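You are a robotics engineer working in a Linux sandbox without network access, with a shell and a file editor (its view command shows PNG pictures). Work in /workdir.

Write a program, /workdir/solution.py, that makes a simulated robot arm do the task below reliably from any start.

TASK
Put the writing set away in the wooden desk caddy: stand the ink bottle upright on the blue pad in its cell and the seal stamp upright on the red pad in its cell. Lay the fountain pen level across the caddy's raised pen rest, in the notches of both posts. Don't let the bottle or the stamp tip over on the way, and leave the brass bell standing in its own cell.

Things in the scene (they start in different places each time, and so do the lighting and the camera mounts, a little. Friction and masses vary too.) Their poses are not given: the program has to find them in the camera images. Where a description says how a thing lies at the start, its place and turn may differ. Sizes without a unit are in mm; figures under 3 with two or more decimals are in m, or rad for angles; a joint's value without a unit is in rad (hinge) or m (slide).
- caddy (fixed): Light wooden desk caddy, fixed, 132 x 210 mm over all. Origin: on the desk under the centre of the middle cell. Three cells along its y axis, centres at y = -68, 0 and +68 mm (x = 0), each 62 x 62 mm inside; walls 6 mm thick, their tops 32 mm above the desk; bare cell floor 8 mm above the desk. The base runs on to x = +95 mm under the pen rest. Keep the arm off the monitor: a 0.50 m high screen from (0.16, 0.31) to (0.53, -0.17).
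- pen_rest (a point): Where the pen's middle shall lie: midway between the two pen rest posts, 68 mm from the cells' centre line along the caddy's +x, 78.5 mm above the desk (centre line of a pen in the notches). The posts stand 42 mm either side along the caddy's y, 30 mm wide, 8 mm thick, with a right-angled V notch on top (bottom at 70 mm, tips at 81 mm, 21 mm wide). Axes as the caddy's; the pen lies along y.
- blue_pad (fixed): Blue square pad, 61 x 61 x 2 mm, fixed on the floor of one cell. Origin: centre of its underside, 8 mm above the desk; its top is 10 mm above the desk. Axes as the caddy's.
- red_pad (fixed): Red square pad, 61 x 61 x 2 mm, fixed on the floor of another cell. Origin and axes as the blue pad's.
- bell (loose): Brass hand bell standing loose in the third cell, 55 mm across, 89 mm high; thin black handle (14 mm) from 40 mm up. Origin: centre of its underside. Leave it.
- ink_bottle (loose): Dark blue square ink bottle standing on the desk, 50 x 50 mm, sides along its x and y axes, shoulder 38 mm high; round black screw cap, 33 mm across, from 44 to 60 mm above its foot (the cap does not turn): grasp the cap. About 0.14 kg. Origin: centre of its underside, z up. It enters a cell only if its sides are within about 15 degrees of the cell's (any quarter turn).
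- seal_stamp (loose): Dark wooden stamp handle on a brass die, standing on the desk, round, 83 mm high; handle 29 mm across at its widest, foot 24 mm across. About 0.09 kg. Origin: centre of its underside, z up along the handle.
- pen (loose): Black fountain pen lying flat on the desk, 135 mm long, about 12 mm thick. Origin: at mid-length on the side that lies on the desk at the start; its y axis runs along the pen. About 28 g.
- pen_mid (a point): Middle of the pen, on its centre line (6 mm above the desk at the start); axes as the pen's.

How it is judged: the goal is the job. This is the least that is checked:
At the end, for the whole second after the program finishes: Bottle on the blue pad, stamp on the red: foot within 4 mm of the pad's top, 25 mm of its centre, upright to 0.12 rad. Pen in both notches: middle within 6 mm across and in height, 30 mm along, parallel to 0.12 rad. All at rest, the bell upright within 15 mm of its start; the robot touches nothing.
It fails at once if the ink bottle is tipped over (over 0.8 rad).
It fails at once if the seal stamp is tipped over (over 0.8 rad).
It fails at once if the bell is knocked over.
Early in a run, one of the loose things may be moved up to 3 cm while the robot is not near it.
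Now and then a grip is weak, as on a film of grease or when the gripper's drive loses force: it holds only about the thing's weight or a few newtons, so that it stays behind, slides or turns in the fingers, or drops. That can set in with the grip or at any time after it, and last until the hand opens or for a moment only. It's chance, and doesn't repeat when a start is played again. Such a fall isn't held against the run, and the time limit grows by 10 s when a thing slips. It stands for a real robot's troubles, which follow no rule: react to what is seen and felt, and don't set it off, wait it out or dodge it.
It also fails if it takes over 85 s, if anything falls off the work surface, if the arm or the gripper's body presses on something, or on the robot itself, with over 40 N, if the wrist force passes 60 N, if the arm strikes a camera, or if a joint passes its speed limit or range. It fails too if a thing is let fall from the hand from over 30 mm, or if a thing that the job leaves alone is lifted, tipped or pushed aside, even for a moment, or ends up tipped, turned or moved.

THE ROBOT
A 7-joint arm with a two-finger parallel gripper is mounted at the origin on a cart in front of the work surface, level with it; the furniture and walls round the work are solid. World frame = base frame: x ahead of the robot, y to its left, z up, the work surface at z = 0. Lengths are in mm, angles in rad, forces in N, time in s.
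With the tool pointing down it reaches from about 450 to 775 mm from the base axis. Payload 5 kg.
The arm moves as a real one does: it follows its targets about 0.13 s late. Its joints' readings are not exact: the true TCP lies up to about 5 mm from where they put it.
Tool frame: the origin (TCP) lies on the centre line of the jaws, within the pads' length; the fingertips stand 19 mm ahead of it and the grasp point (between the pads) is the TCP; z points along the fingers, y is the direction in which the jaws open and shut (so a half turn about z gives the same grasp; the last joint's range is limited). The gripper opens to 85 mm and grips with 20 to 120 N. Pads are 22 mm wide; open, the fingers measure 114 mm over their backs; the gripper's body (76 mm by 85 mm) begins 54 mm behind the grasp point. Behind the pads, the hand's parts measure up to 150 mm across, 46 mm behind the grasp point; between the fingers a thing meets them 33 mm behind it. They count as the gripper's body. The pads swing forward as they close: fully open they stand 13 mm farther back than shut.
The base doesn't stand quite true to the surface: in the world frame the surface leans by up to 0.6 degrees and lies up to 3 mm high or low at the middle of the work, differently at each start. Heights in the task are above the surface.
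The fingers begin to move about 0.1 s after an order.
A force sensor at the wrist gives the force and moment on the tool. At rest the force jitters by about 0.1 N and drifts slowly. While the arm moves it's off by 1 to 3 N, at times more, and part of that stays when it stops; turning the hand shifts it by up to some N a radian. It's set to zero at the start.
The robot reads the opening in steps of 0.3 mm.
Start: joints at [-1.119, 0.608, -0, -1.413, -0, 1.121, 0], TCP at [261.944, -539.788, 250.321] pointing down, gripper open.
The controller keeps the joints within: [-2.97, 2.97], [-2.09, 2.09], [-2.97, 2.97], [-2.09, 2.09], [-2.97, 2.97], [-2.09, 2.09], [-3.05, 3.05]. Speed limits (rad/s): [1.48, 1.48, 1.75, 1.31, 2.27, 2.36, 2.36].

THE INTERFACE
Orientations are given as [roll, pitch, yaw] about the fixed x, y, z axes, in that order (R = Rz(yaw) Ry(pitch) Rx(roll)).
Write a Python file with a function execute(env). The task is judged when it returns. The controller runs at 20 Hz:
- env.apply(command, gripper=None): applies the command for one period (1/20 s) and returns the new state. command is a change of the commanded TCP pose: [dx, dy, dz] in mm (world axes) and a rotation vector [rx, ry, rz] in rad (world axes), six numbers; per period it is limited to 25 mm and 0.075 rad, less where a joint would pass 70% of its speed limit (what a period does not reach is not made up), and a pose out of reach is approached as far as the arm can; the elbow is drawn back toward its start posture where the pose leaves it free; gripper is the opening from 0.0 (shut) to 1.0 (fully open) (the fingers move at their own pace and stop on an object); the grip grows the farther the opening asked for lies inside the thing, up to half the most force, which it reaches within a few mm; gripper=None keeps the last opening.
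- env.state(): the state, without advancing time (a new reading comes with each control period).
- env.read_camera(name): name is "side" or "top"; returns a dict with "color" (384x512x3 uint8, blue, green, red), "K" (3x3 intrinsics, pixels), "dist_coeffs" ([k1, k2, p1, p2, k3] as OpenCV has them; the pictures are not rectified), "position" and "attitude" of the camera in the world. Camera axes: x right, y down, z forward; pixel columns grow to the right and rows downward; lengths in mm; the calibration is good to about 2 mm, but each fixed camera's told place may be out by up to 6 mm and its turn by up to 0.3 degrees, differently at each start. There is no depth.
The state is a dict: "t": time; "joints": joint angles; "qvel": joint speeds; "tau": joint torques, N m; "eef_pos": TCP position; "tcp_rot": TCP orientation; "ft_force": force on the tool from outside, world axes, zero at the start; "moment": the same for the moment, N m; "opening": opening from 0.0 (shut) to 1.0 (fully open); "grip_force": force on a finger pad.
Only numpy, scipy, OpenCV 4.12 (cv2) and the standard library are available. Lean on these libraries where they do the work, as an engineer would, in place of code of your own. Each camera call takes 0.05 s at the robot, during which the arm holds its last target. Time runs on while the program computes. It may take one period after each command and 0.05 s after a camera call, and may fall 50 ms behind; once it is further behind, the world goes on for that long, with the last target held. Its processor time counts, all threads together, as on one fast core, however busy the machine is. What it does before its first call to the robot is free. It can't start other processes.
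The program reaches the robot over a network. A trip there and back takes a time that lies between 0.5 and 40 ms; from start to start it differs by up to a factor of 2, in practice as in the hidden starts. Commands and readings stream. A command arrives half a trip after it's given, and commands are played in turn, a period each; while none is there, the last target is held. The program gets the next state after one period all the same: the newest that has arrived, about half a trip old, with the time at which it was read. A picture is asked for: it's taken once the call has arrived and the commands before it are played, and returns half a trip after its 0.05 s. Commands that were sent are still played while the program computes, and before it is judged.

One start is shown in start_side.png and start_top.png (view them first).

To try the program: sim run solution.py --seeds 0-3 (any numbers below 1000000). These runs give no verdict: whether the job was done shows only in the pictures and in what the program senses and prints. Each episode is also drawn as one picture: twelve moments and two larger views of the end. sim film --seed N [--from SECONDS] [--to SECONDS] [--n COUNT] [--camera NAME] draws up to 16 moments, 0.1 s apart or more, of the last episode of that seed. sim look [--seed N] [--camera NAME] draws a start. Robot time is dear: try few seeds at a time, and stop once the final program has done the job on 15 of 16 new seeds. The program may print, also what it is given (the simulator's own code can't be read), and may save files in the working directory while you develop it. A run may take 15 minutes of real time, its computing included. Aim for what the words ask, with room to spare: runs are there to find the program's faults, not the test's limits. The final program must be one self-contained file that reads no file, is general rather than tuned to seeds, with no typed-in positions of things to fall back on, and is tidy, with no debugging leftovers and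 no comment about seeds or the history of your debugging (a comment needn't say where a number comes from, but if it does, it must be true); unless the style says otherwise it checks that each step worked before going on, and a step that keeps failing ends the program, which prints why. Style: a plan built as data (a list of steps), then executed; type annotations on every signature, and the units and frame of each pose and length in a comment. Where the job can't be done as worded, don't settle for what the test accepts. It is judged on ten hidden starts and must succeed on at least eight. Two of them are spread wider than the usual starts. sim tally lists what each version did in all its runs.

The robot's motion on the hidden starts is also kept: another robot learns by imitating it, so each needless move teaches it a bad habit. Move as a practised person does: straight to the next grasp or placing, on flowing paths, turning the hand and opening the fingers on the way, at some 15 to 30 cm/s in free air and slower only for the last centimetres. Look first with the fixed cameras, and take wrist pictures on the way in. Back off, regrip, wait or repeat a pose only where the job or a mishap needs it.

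View /workdir/start_side.png

View /workdir/start_top.png

```bash
cd /workdir; ls -la; sim --help; sim run --help; sim look --help; sim film --help; nproc; python3 -V
```

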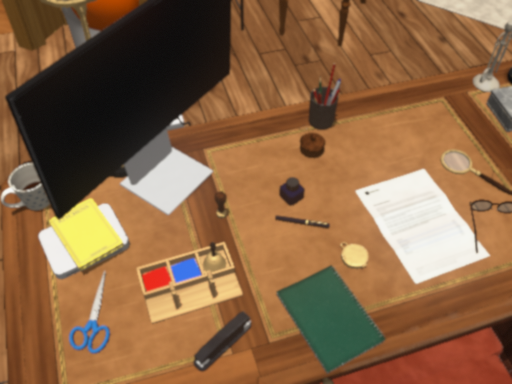

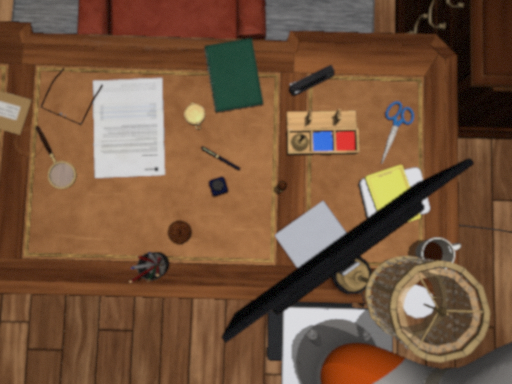

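```text
total 536
drwxr-xr-x  3 agent agent   4096 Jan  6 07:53 .
drwxr-xr-x 23 root  root    4096 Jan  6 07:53 ..
drwxr-xr-x  2 agent agent   4096 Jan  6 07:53 pics
-rw-r--r--  1 agent agent 241891 Jan  1  1970 start_side.png
-rw-r--r--  1 agent agent 290395 Jan  1  1970 start_top.png
usage: sim [-h] {run,look,film,tally} ...

positional arguments:
  {run,look,film,tally}

options:
  -h, --help            show this help message and exit
usage: sim run [-h] [--seeds SEEDS] [--film] program

positional arguments:
  program

options:
  -h, --help     show this help message and exit
  --seeds SEEDS
  --film
usage: sim look [-h] [--seed SEED] [--camera CAMERA]

options:
  -h, --help       show this help message and exit
  --seed SEED
  --camera CAMERA
usage: sim film [-h] [--seed SEED] [--from START] [--to STOP] [--n N]
                [--camera CAMERA]

options:
  -h, --help       show this help message and exit
  --seed SEED
  --from START
  --to STOP
  --n N
  --camera CAMERA
4
Python 3.13.15
```

```bash
cd /workdir; mkdir -p data; cat > grab.py <<'E'
import numpy as np, cv2, pickle, time, os
def execute(env):
    s=env.state(); print(s)
    d={'s':s}
    for n in ('side','top'):
        d[n]=[env.read_camera(n) for _ in range(3)]
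        c=d[n][0]
        print({k:v for k,v in c.items() if k!='color'})
    k=len(os.listdir('data'))
    pickle.dump(d,open('data/g%03d.pkl'%k,'wb'))
    print(k, env.state()['t'])
E
sim run grab.py --seeds 0-1; ls data pics; sim tally; sim look --seed 2; ls pics
```

```text
seed 0: ran (1.63 s)
  peaks (forces smoothed over 0.04 s; joint_speed as a share of its limit): {'wrist_N': 0.03, 'joint_speed': 0.0}
  printed:
    {'t': 0.0, 'joints': array([-1.11900529e+00,  6.07797099e-01,  1.00598605e-05, -1.41319770e+00,
           -2.02226789e-08,  1.12058703e+00,  9.97369543e-06]), 'qvel': array([-0.00405191, -0.00140587, -0.00293273,  0.00043421,  0.00178306,
            0.00658672,  0.00064213]), 'tau': array([-1.26061130e-01, -5.80959978e+01, -5.94810238e-01,  2.38983841e+01,
           -6.49958094e-01, -5.35841437e-04,  6.11217191e-03]), 'eef_pos': array([ 261.94839157, -539.79099863,  250.32366436]), 'tcp_rot': array([-3.14158693e+00, -1.08263538e-05, -1.11900699e+00]), 'ft_force': array([0., 0., 0.]), 'moment': array([-0.00263328, -0.0017033 , -0.00396087]), 'grip_force': 0.0, 'opening': 1.001592505854801}
    {'K': array([[551.14533551,   0.        , 256.57870321],
           [  0.        , 551.14533551, 194.60533479],
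           [  0.        ,   0.        ,   1.        ]]), 'dist_coeffs': array([-0.08647025,  0.        ,  0.        ,  0.        ,  0.        ]), 'position': array([1285.25776515,   22.05281076, 1104.29580187]), 'attitude': array([-2.46856279,  0.00455293,  1.30475362])}
    {'K': array([[497.12434483,   0.        , 253.9227266 ],
           [  0.        , 497.12434483, 185.31932706],
           [  0.        ,   0.        ,   1.        ]]), 'dist_coeffs': array([0.01384842, 0.        , 0.        , 0.        , 0.        ]), 'position': array([ 392.40232461,  254.98576515, 1488.41283523]), 'attitude': array([-3.05114726,  0.00393271, -1.5681245 ])}
    0 0.3333
seed 1: ran (1.64 s)
  peaks (forces smoothed over 0.04 s; joint_speed as a share of its limit): {'wrist_N': 0.02, 'joint_speed': 0.0}
  printed:
    {'t': 0.0, 'joints': array([-1.11899889e+00,  6.07803166e-01,  1.18867066e-06, -1.41320399e+00,
            1.76644427e-06,  1.12060411e+00, -2.68404449e-06]), 'qvel': array([-0.00344869, -0.00034181,  0.00413493,  0.00307923,  0.00213548,
            0.00306615,  0.001657  ]), 'tau': array([ 4.54503949e-01, -5.81565618e+01, -3.16067152e-01,  2.38772470e+01,
           -6.18427974e-01,  7.82918228e-03,  6.05664142e-03]), 'eef_pos': array([ 261.94418905, -539.78379929,  250.31776001]), 'tcp_rot': array([-3.14159038e+00,  1.86075475e-05, -1.11899600e+00]), 'ft_force': array([0., 0., 0.]), 'moment': array([ 0.00390862, -0.00894275,  0.0026458 ]), 'grip_force': 0.0, 'opening': 1.001592505854801}
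    {'K': array([[551.14533551,   0.        , 256.57870321],
           [  0.        , 551.14533551, 194.60533479],
           [  0.        ,   0.        ,   1.        ]]), 'dist_coeffs': array([-0.08647025,  0.        ,  0.        ,  0.        ,  0.        ]), 'position': array([1311.9516473 ,   33.81087915, 1119.56136578]), 'attitude': array([-2.47337537,  0.01019914,  1.3263237 ])}
    {'K': array([[497.12434483,   0.        , 253.9227266 ],
           [  0.        , 497.12434483, 185.31932706],
           [  0.        ,   0.        ,   1.        ]]), 'dist_coeffs': array([0.01384842, 0.        , 0.        , 0.        , 0.        ]), 'position': array([ 404.18836587,  253.39078937, 1481.94895629]), 'attitude': array([-3.0820418 , -0.00526877, -1.59003494])}
    1 0.3417
2 run
data:
g000.pkl
g001.pkl

pics:
version 1, grab.py: 2 runs, on seeds 0-1; peak wrist force 0 N, highest fall 0 mm, largest shift of a thing to be left alone 0 mm
The program as it stands hasn't run.
picture: /workdir/pics/look_1.png
look_1.png
```

View /workdir/pics/look_1.png

```bash
cd /workdir; python3 -c "
import cv2;print(cv2.imread('pics/look_1.png').shape)
"; sim look --seed 3 --camera top; sim look --seed 3 --camera foo; python3 -c "import matplotlib" ; pip list 2>/dev/null
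```

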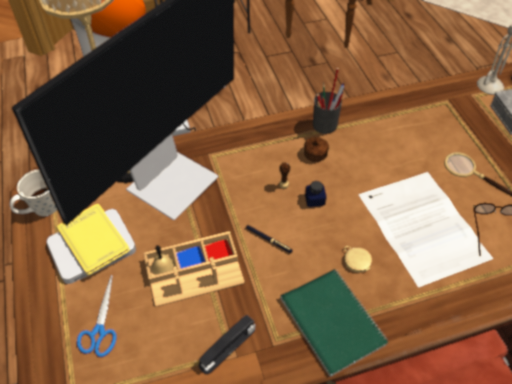

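```text
(384, 512, 3)
picture: /workdir/pics/look_2.png
refused: cameras: side, top
Traceback (most recent call last):
  File "<string>", line 1, in <module>
    import matplotlib
ModuleNotFoundError: No module named 'matplotlib'
```

```bash
cd /workdir; sed -i 's/; print(s)//; /print({k:v/d' grab.py; sim run grab.py --seeds 2-15 | grep -v peaks | tr '\n' ' '; cat > mont.py <<'E'
import pickle,cv2,numpy as np,glob
D=[pickle.load(open(f,'rb')) for f in sorted(glob.glob('data/g*.pkl'))]
for n,(x0,y0,x1,y1) in (('top',(130,50,430,270)),('side',(100,120,400,340))):
    ims=[cv2.resize(d[n][0]['color'][y0:y1,x0:x1],None,fx=1.6,fy=1.6,interpolation=cv2.INTER_CUBIC) for d in D]
    cv2.imwrite(f'pics/m_{n}.png',np.vstack([np.hstack(ims[i:i+4]) for i in range(0,16,4)]))
d=D[0]
print(np.std(d['top'][0]['color'].astype(float)-d['top'][1]['color'])/1.414)
for d in D: print(d['top'][0]['position'].round(),d['side'][0]['position'].round())
E
python3 mont.py
```

View /workdir/pics/m_top.png

View /workdir/pics/m_side.png

```text
seed 2: ran (1.65 s)   printed:     2 0.35 seed 3: ran (1.65 s)   printed:     3 0.35 seed 4: ran (1.63 s)   printed:     4 0.3333 seed 5: ran (1.65 s)   printed:     5 0.35 seed 6: ran (1.66 s)   printed:     6 0.3583 seed 7: ran (1.63 s)   printed:     7 0.3333 seed 8: ran (1.64 s)   printed:     8 0.3417 seed 9: ran (1.65 s)   printed:     9 0.35 seed 10: ran (1.65 s)   printed:     10 0.35 seed 11: ran (1.64 s)   printed:     11 0.3417 seed 12: ran (1.66 s)   printed:     12 0.3583 seed 13: ran (1.64 s)   printed:     13 0.3417 seed 14: ran (1.64 s)   printed:     14 0.3417 seed 15: ran (1.63 s)   printed:     15 0.3333 14 run 1.6500341246984767
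[ 392.  255. 1488.] [1285.   22. 1104.]
[ 404.  253. 1482.] [1312.   34. 1120.]
[ 376.  235. 1509.] [1306.   20. 1121.]
[ 379.  240. 1501.] [1274.   22. 1123.]
[ 403.  253. 1481.] [1298.   36. 1125.]
[ 369.  238. 1507.] [1314.   13. 1109.]
[ 387.  230. 1512.] [1296.   21. 1124.]
[ 386.  250. 1479.] [1282.    0. 1100.]
[ 373.  259. 1500.] [1317.   37. 1117.]
[ 376.  252. 1505.] [1311.   12. 1105.]
[ 391.  242. 1514.] [1307.   44. 1098.]
[ 364.  254. 1476.] [1286.   29. 1109.]
[ 363.  250. 1511.] [1301.   22. 1130.]
[ 401.  233. 1489.] [1319.    7. 1102.]
[ 361.  252. 1478.] [1313.   47. 1112.]
[ 369.  224. 1476.] [1316.    3. 1118.]
```

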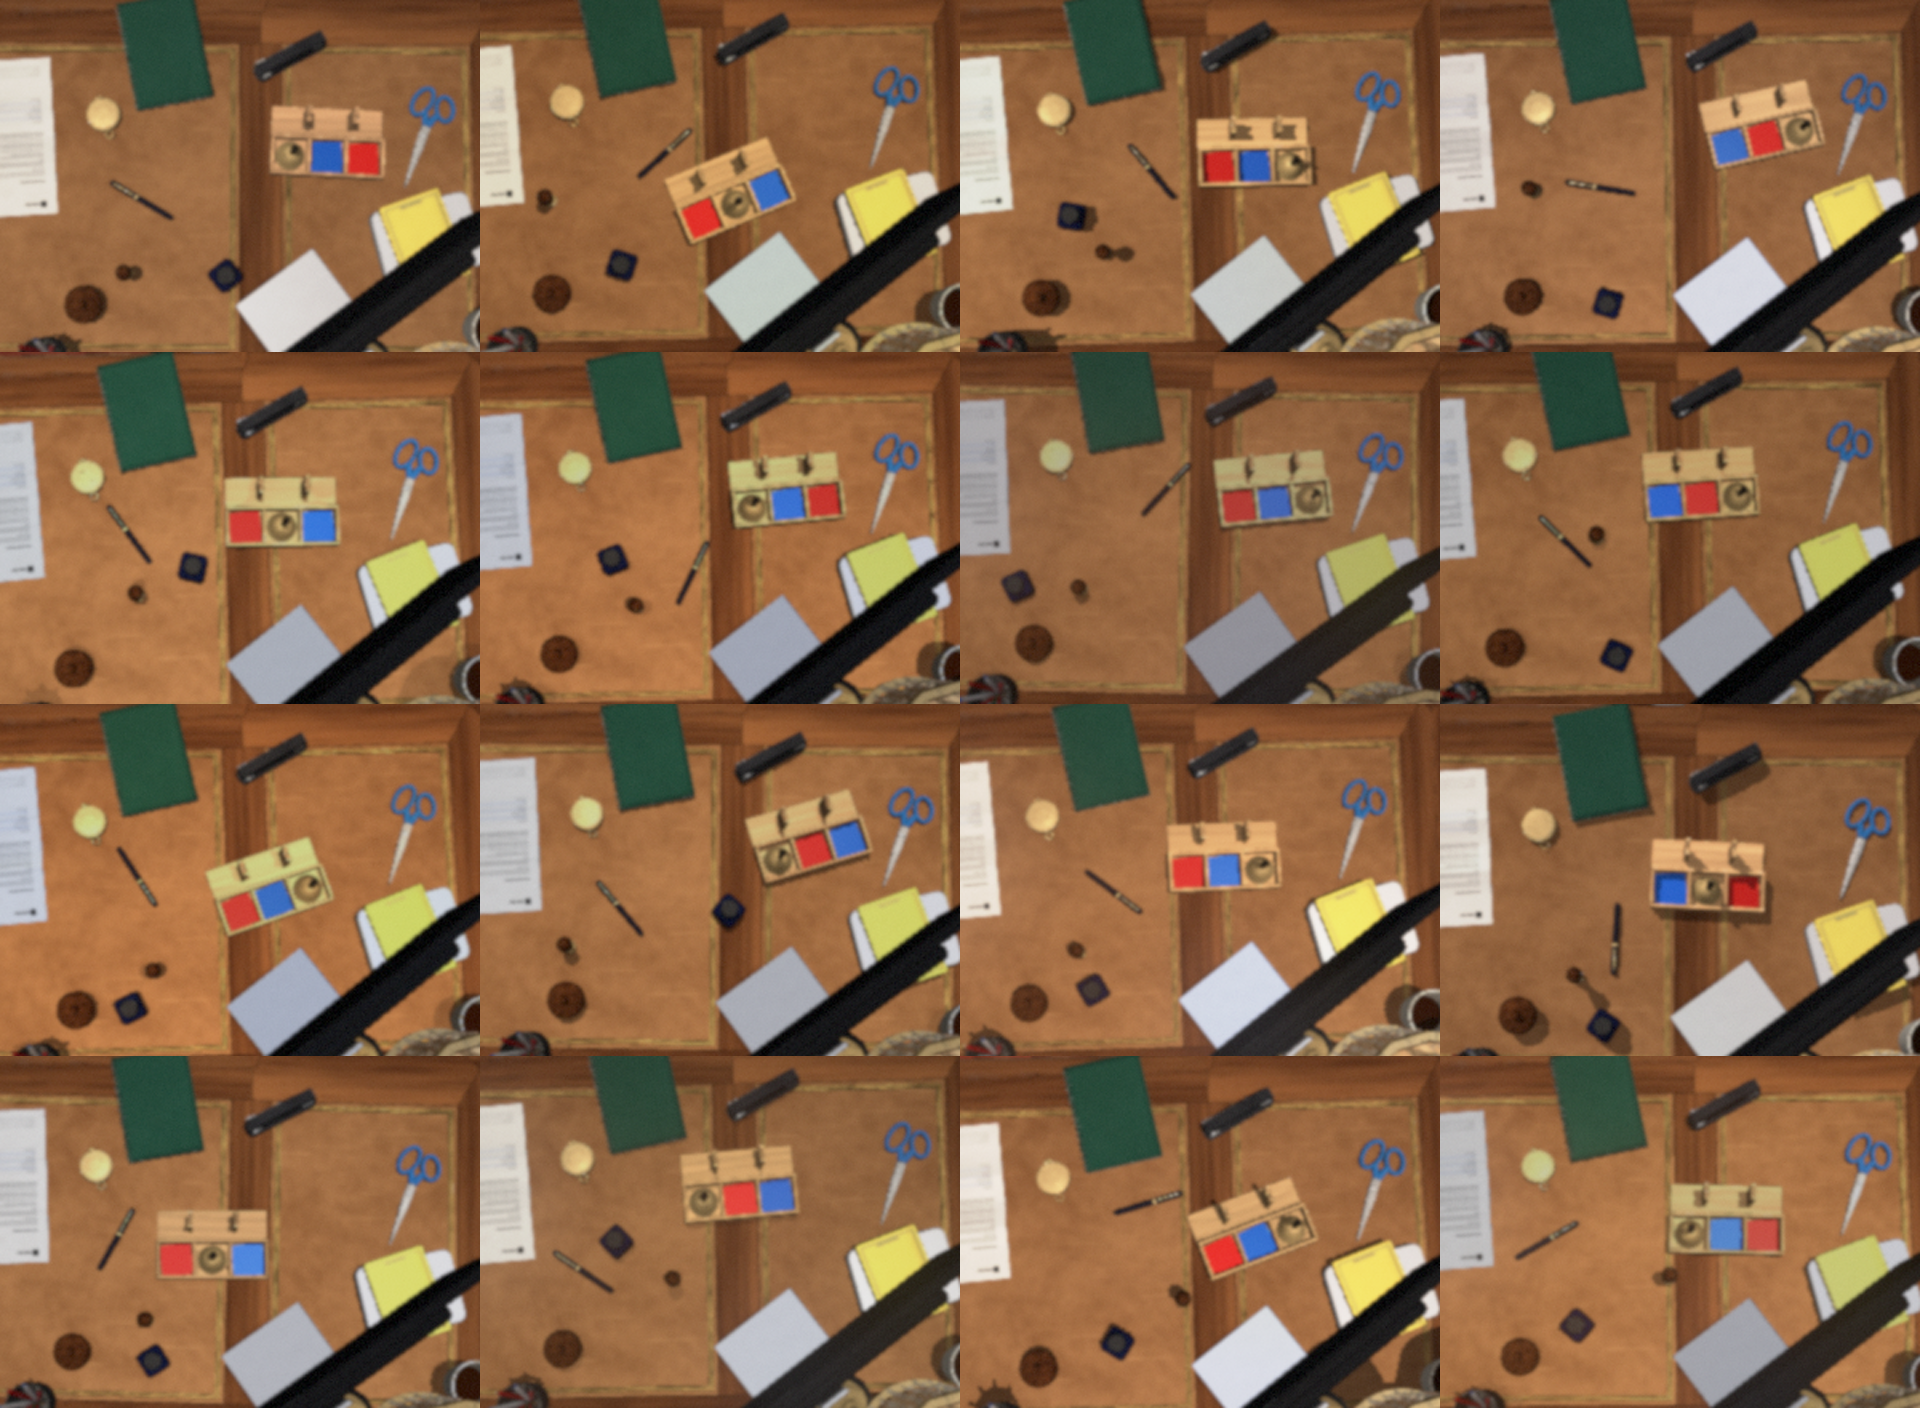

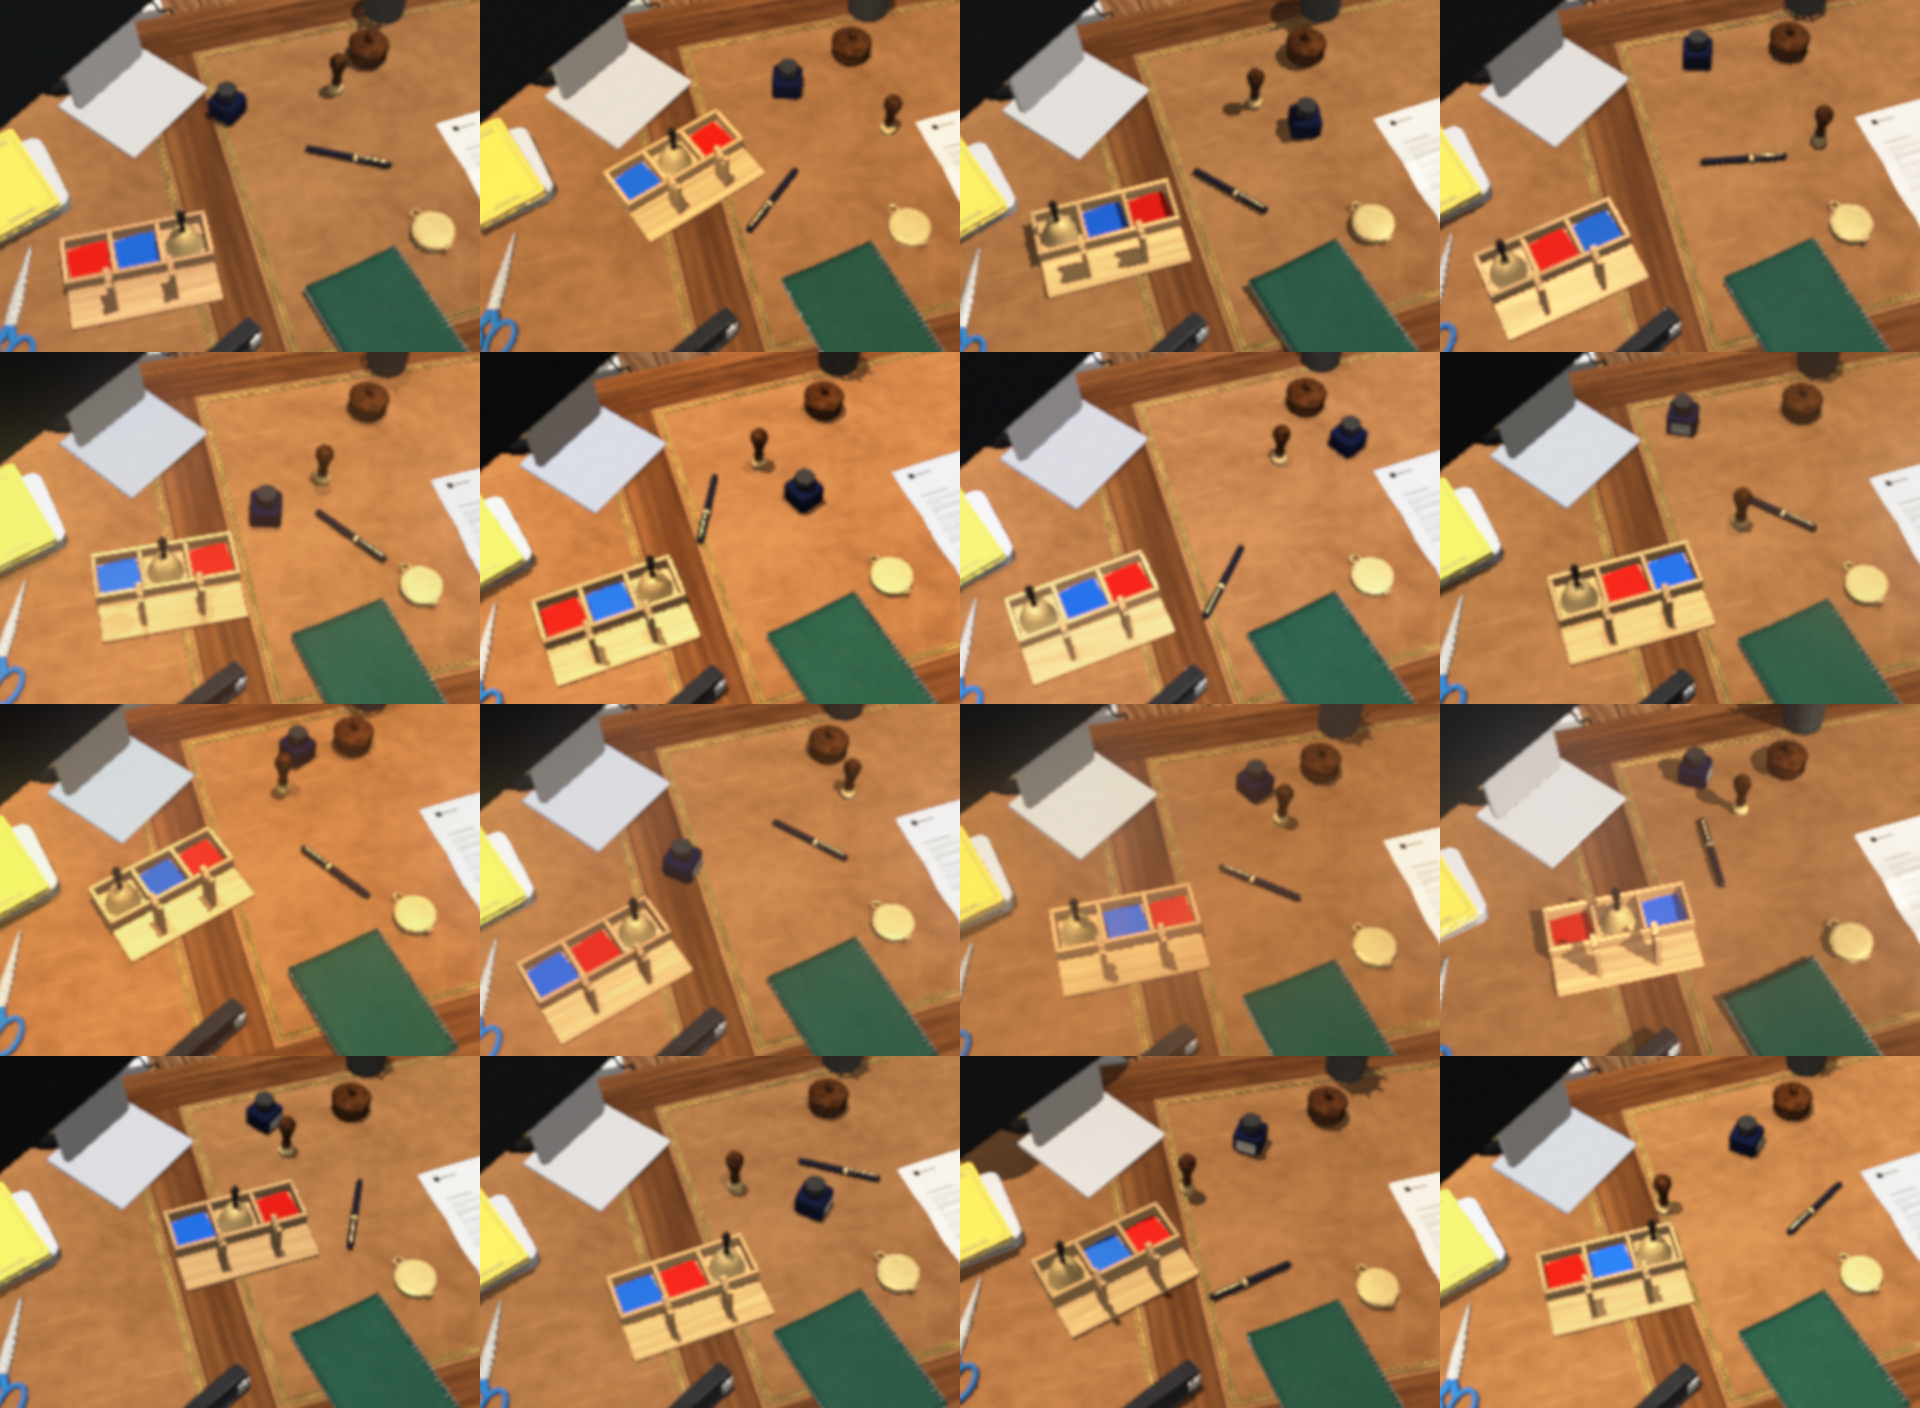

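```bash
cd /workdir; cat > util.py <<'E'
import pickle,cv2,numpy as np,glob
from scipy.spatial.transform import Rotation as Rot
def load(): return [pickle.load(open(f,'rb')) for f in sorted(glob.glob('data/g*.pkl'))]
def R(c): return Rot.from_euler('xyz',c['attitude']).as_matrix()
def proj(c,P):
    P=np.asarray(P,float).reshape(-1,3); Q=(P-c['position'])@R(c)
    return cv2.projectPoints(Q,np.zeros(3),np.zeros(3),c['K'],c['dist_coeffs'])[0].reshape(-1,2)
def ray(c,uv):
    n=cv2.undistortPoints(np.array(uv,float).reshape(-1,1,2),c['K'],c['dist_coeffs']).reshape(-1,2)
    d=np.c_[n,np.ones(len(n))]@R(c).T
    return d/np.linalg.norm(d,axis=1,keepdims=True)
def onz(c,uv,z):
    d=ray(c,uv); return c['position']+d*((z-c['position'][2])/d[:,2:3])
def tri(cs,uvs):
    A=0;b=0
    for c,uv in zip(cs,uvs):
        d=ray(c,uv)[0];M=np.eye(3)-np.outer(d,d);A=A+M;b=b+M@c['position']
    return np.linalg.solve(A,b)
E
python3 -c "
from util import *
d=load()[0]
o=[]
for n in ('top','side'):
    c=d[n][0]; im=cv2.resize(c['color'],None,fx=2,fy=2,interpolation=cv2.INTER_CUBIC)
    im=(255*(im/255.)**.6).astype(np.uint8)
    p=proj(c,[[160,310,0],[160,310,500],[530,-170,500],[530,-170,0]])*2+.5
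    cv2.polylines(im,[p.astype(int)],True,(0,255,0),1)
    for x in range(400,801,100):
      for y in range(-100,601,100):
        cv2.circle(im,tuple((proj(c,[x,y,0])[0]*2+.5).astype(int)),2,(255,0,255) if (x,y)!=(600,0) else (0,255,0),-1)
    o.append(im)
cv2.imwrite('pics/a.png',np.hstack(o))
"
```

View /workdir/pics/a.png

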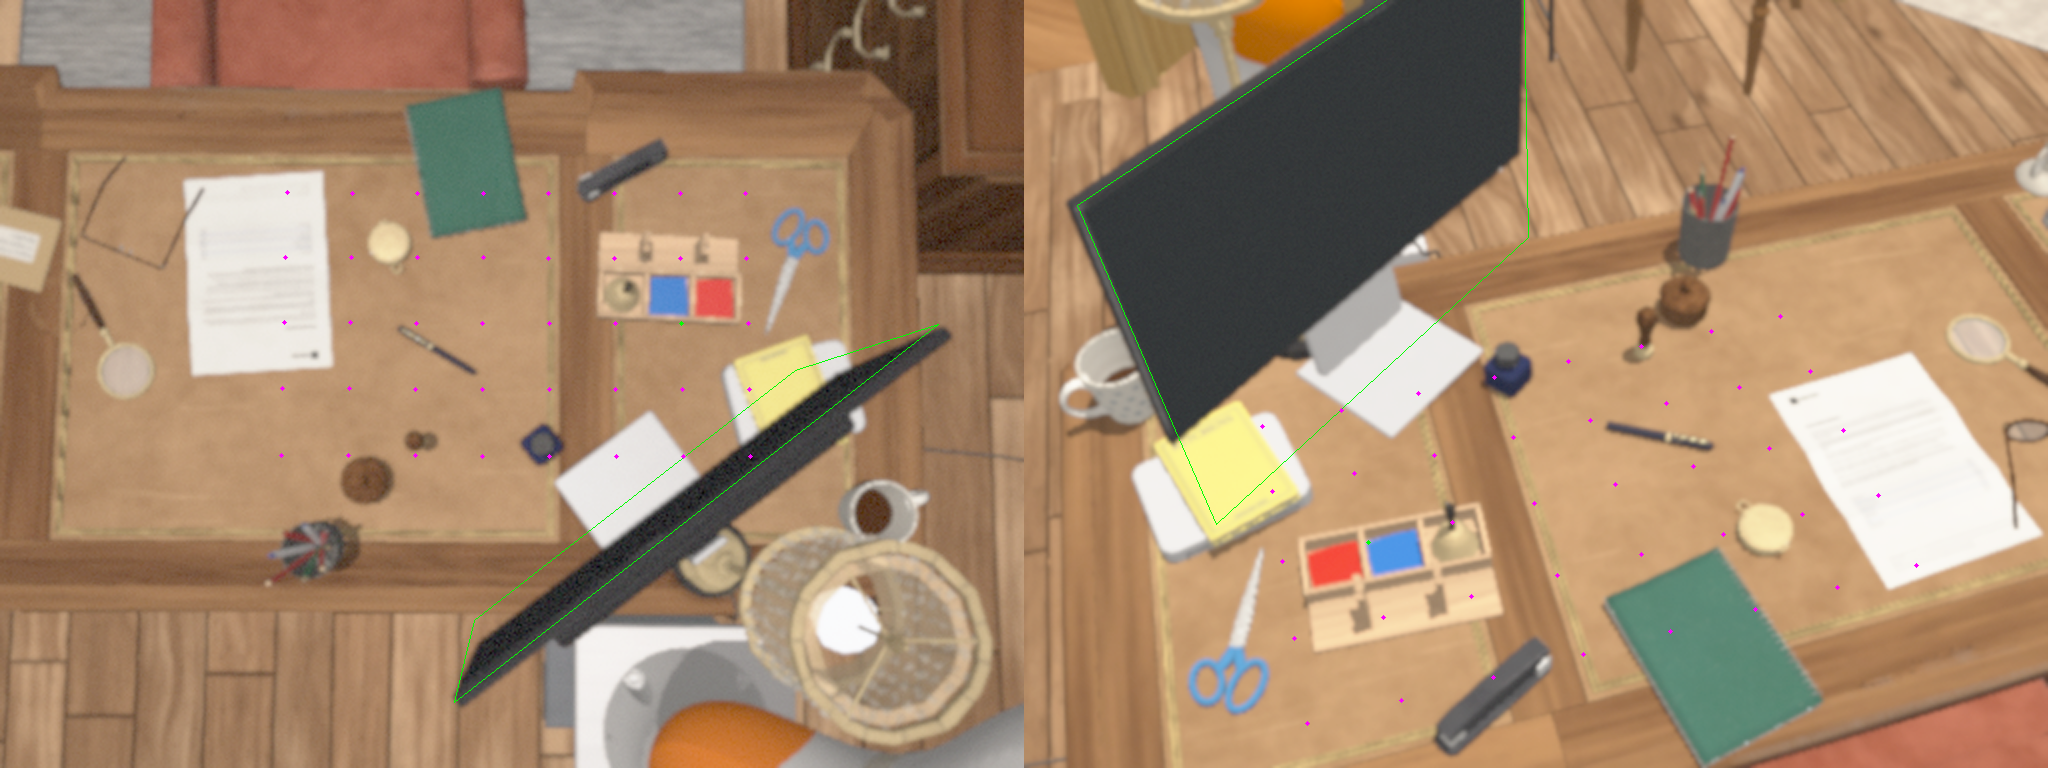

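```bash
cd /workdir; python3 -c "
from util import *
D=load()
o=[]
for k in (0,3):
  d=D[k]
  a=np.mean([c['color'] for c in d['top']],0)[224:384,272:512]; b=np.mean([c['color'] for c in d['side']],0)[0:160,0:240]
  o.append(np.hstack([cv2.resize((255*(i/255.)**.7).astype(np.uint8),None,fx=4,fy=4,interpolation=cv2.INTER_CUBIC) for i in (a,b)]))
cv2.imwrite('pics/a.png',np.vstack(o))
"
```

View /workdir/pics/a.png

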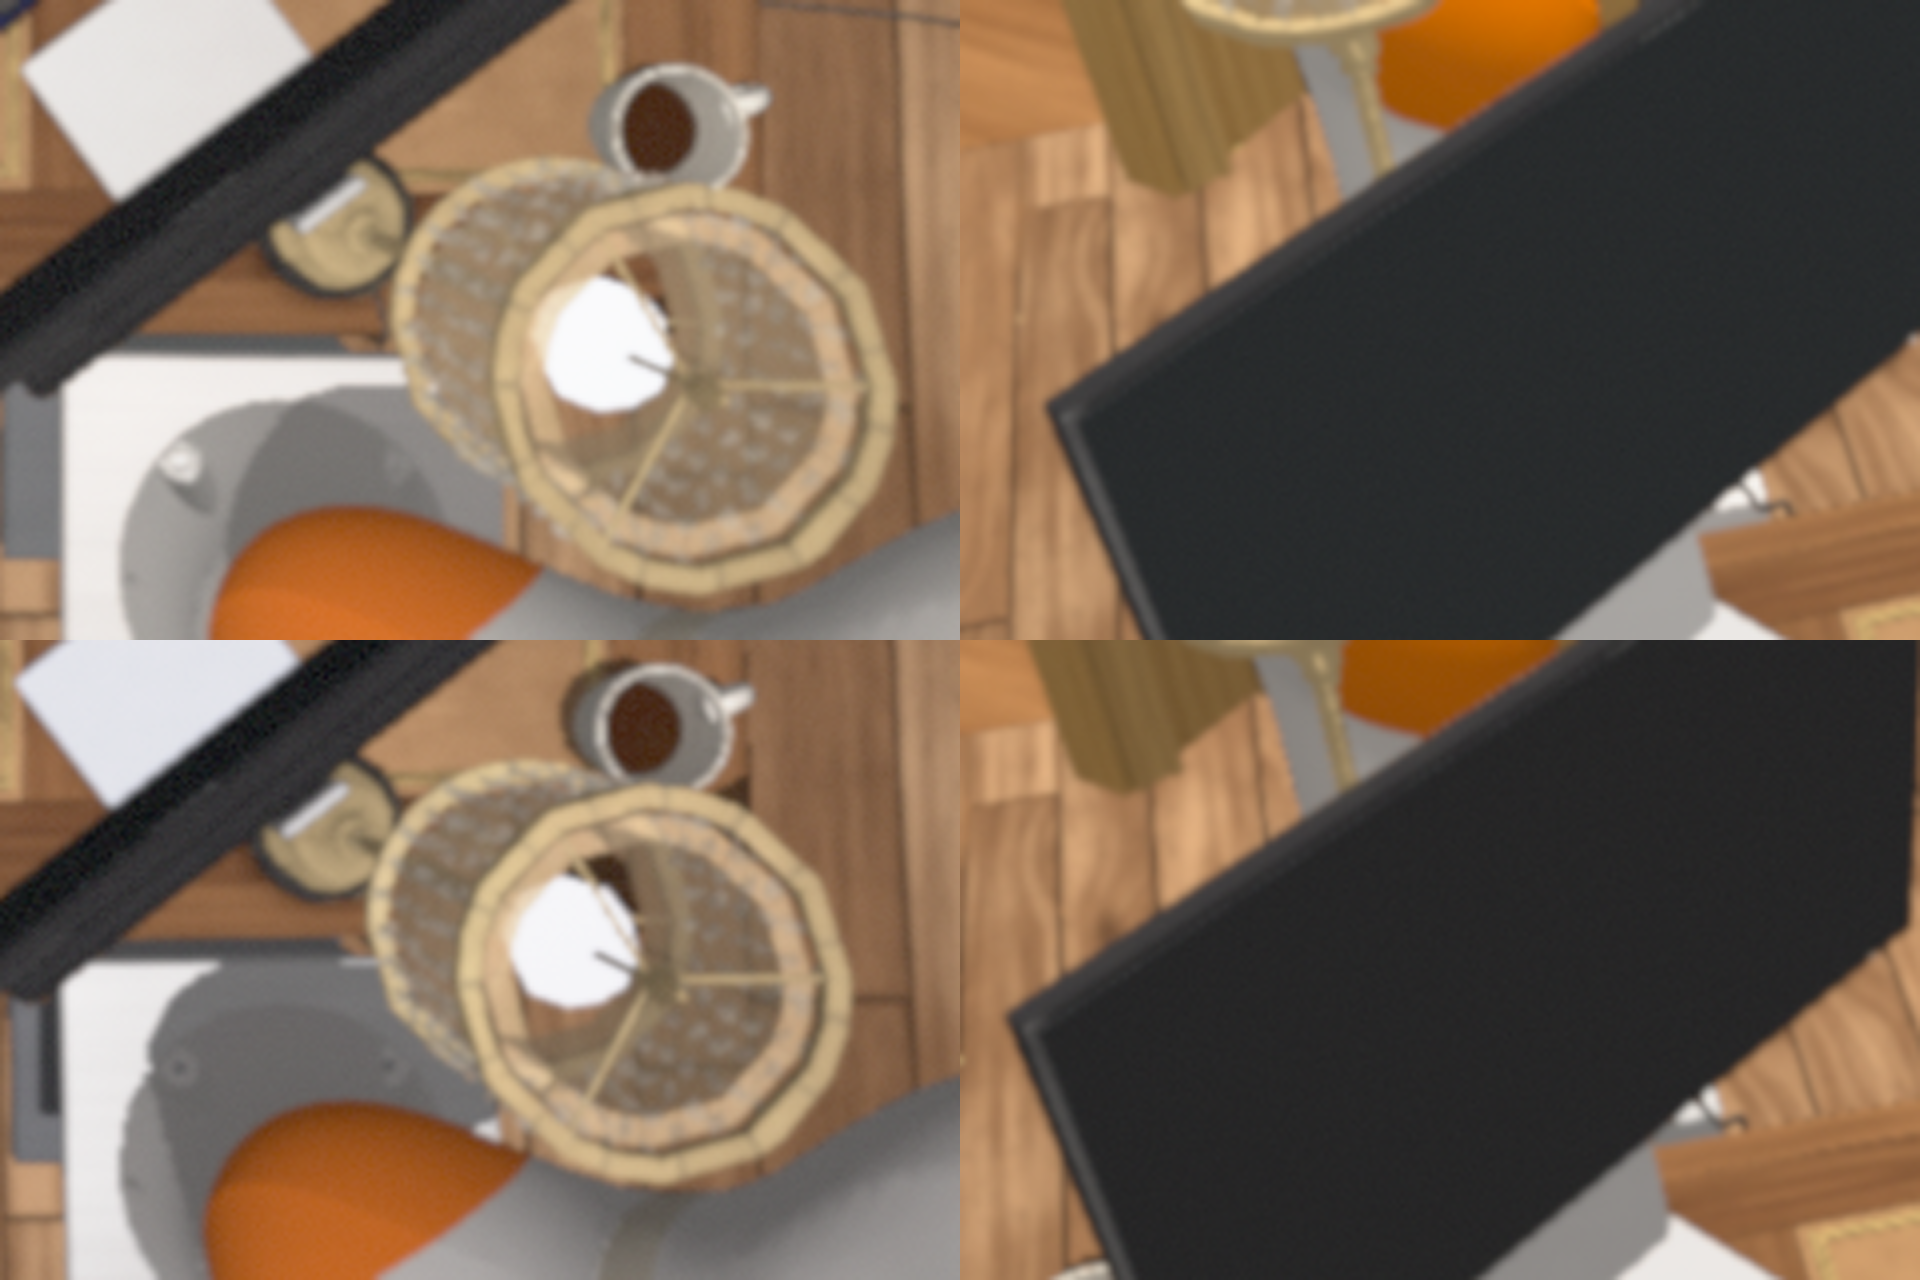

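```bash
cd /workdir; cat >> util.py <<'E'
def fk(q):
    T=np.eye(4);out=[]
    for a,ax,d in zip(q,['z','y','z','-y','z','y','z'],[157.5,202.5,204.5,215.5,184.5,215.5,81]):
        A=np.eye(4);A[2,3]=d;A[:3,:3]=Rot.from_euler(ax[-1],-a if ax[0]=='-' else a).as_matrix();T=T@A;out.append(T)
    return out
E
python3 -c "
from util import *
d=load()[0]; t=d['top'][0]; s=d['side'][0]
T=fk(d['s']['joints']); print([x[:3,3].round(1) for x in T]); print(T[-1][:3,:3].round(3)); print(Rot.from_euler('xyz',d['s']['tcp_rot']).as_matrix().round(3)); print(T[-1][:3,3]-d['s']['eef_pos'])
print('base',onz(t,[272+345/4,224+225/4],15))
for z in (400,450,500,550,600,650,700):
  a=onz(t,[[272+695/4,224+388/4],[272+895/4,224+388/4],[272+560/4,224+320/4],[272+390/4,224+320/4]],z); print(z,a[0].round(),np.linalg.norm(a[0]-a[1]).round(),a[2].round(),np.linalg.norm(a[2]-a[3]).round(), proj(s,a[2]).round(), onz(s,[[100,15],[87,9]],z).round().tolist())
"
```

```text
[array([  0. ,   0. , 157.5]), array([  0.,   0., 360.]), array([  51. , -105.1,  527.9]), array([ 104.7, -215.8,  704.8]), array([ 177.2, -365.2,  624.5]), array([ 261.9, -539.8,  530.7]), array([ 261.9, -539.8,  449.7])]
[[-0.437  0.9    0.   ]
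 [ 0.9    0.437 -0.   ]
 [-0.     0.    -1.   ]]
[[ 0.437 -0.9    0.   ]
 [-0.9   -0.437 -0.   ]
 [ 0.    -0.    -1.   ]]
[-1.96980116e-03  1.44365242e-03  1.99400000e+02]
base [[248.40317015 -44.22512035  15.        ]]
400 [ 201. -151.  400.] 106.0 [236. -80. 400.] 91.0 [[84. 41.]] [[147.0, -38.0, 400.0], [113.0, -66.0, 400.0]]
450 [ 210. -132.  450.] 101.0 [243. -65. 450.] 87.0 [[86. 22.]] [[227.0, -34.0, 450.0], [196.0, -59.0, 450.0]]
500 [ 219. -114.  500.] 96.0 [251. -49. 500.] 83.0 [[88.  1.]] [[308.0, -30.0, 500.0], [279.0, -53.0, 500.0]]
550 [227. -95. 550.] 91.0 [258. -34. 550.] 78.0 [[ 90. -21.]] [[389.0, -26.0, 550.0], [362.0, -47.0, 550.0]]
600 [236. -76. 600.] 87.0 [265. -19. 600.] 74.0 [[ 93. -45.]] [[470.0, -21.0, 600.0], [446.0, -41.0, 600.0]]
650 [245. -58. 650.] 82.0 [272.  -3. 650.] 70.0 [[ 96. -70.]] [[551.0, -17.0, 650.0], [529.0, -35.0, 650.0]]
700 [254. -39. 700.] 77.0 [279.  12. 700.] 66.0 [[ 99. -97.]] [[632.0, -13.0, 700.0], [612.0, -28.0, 700.0]]
```

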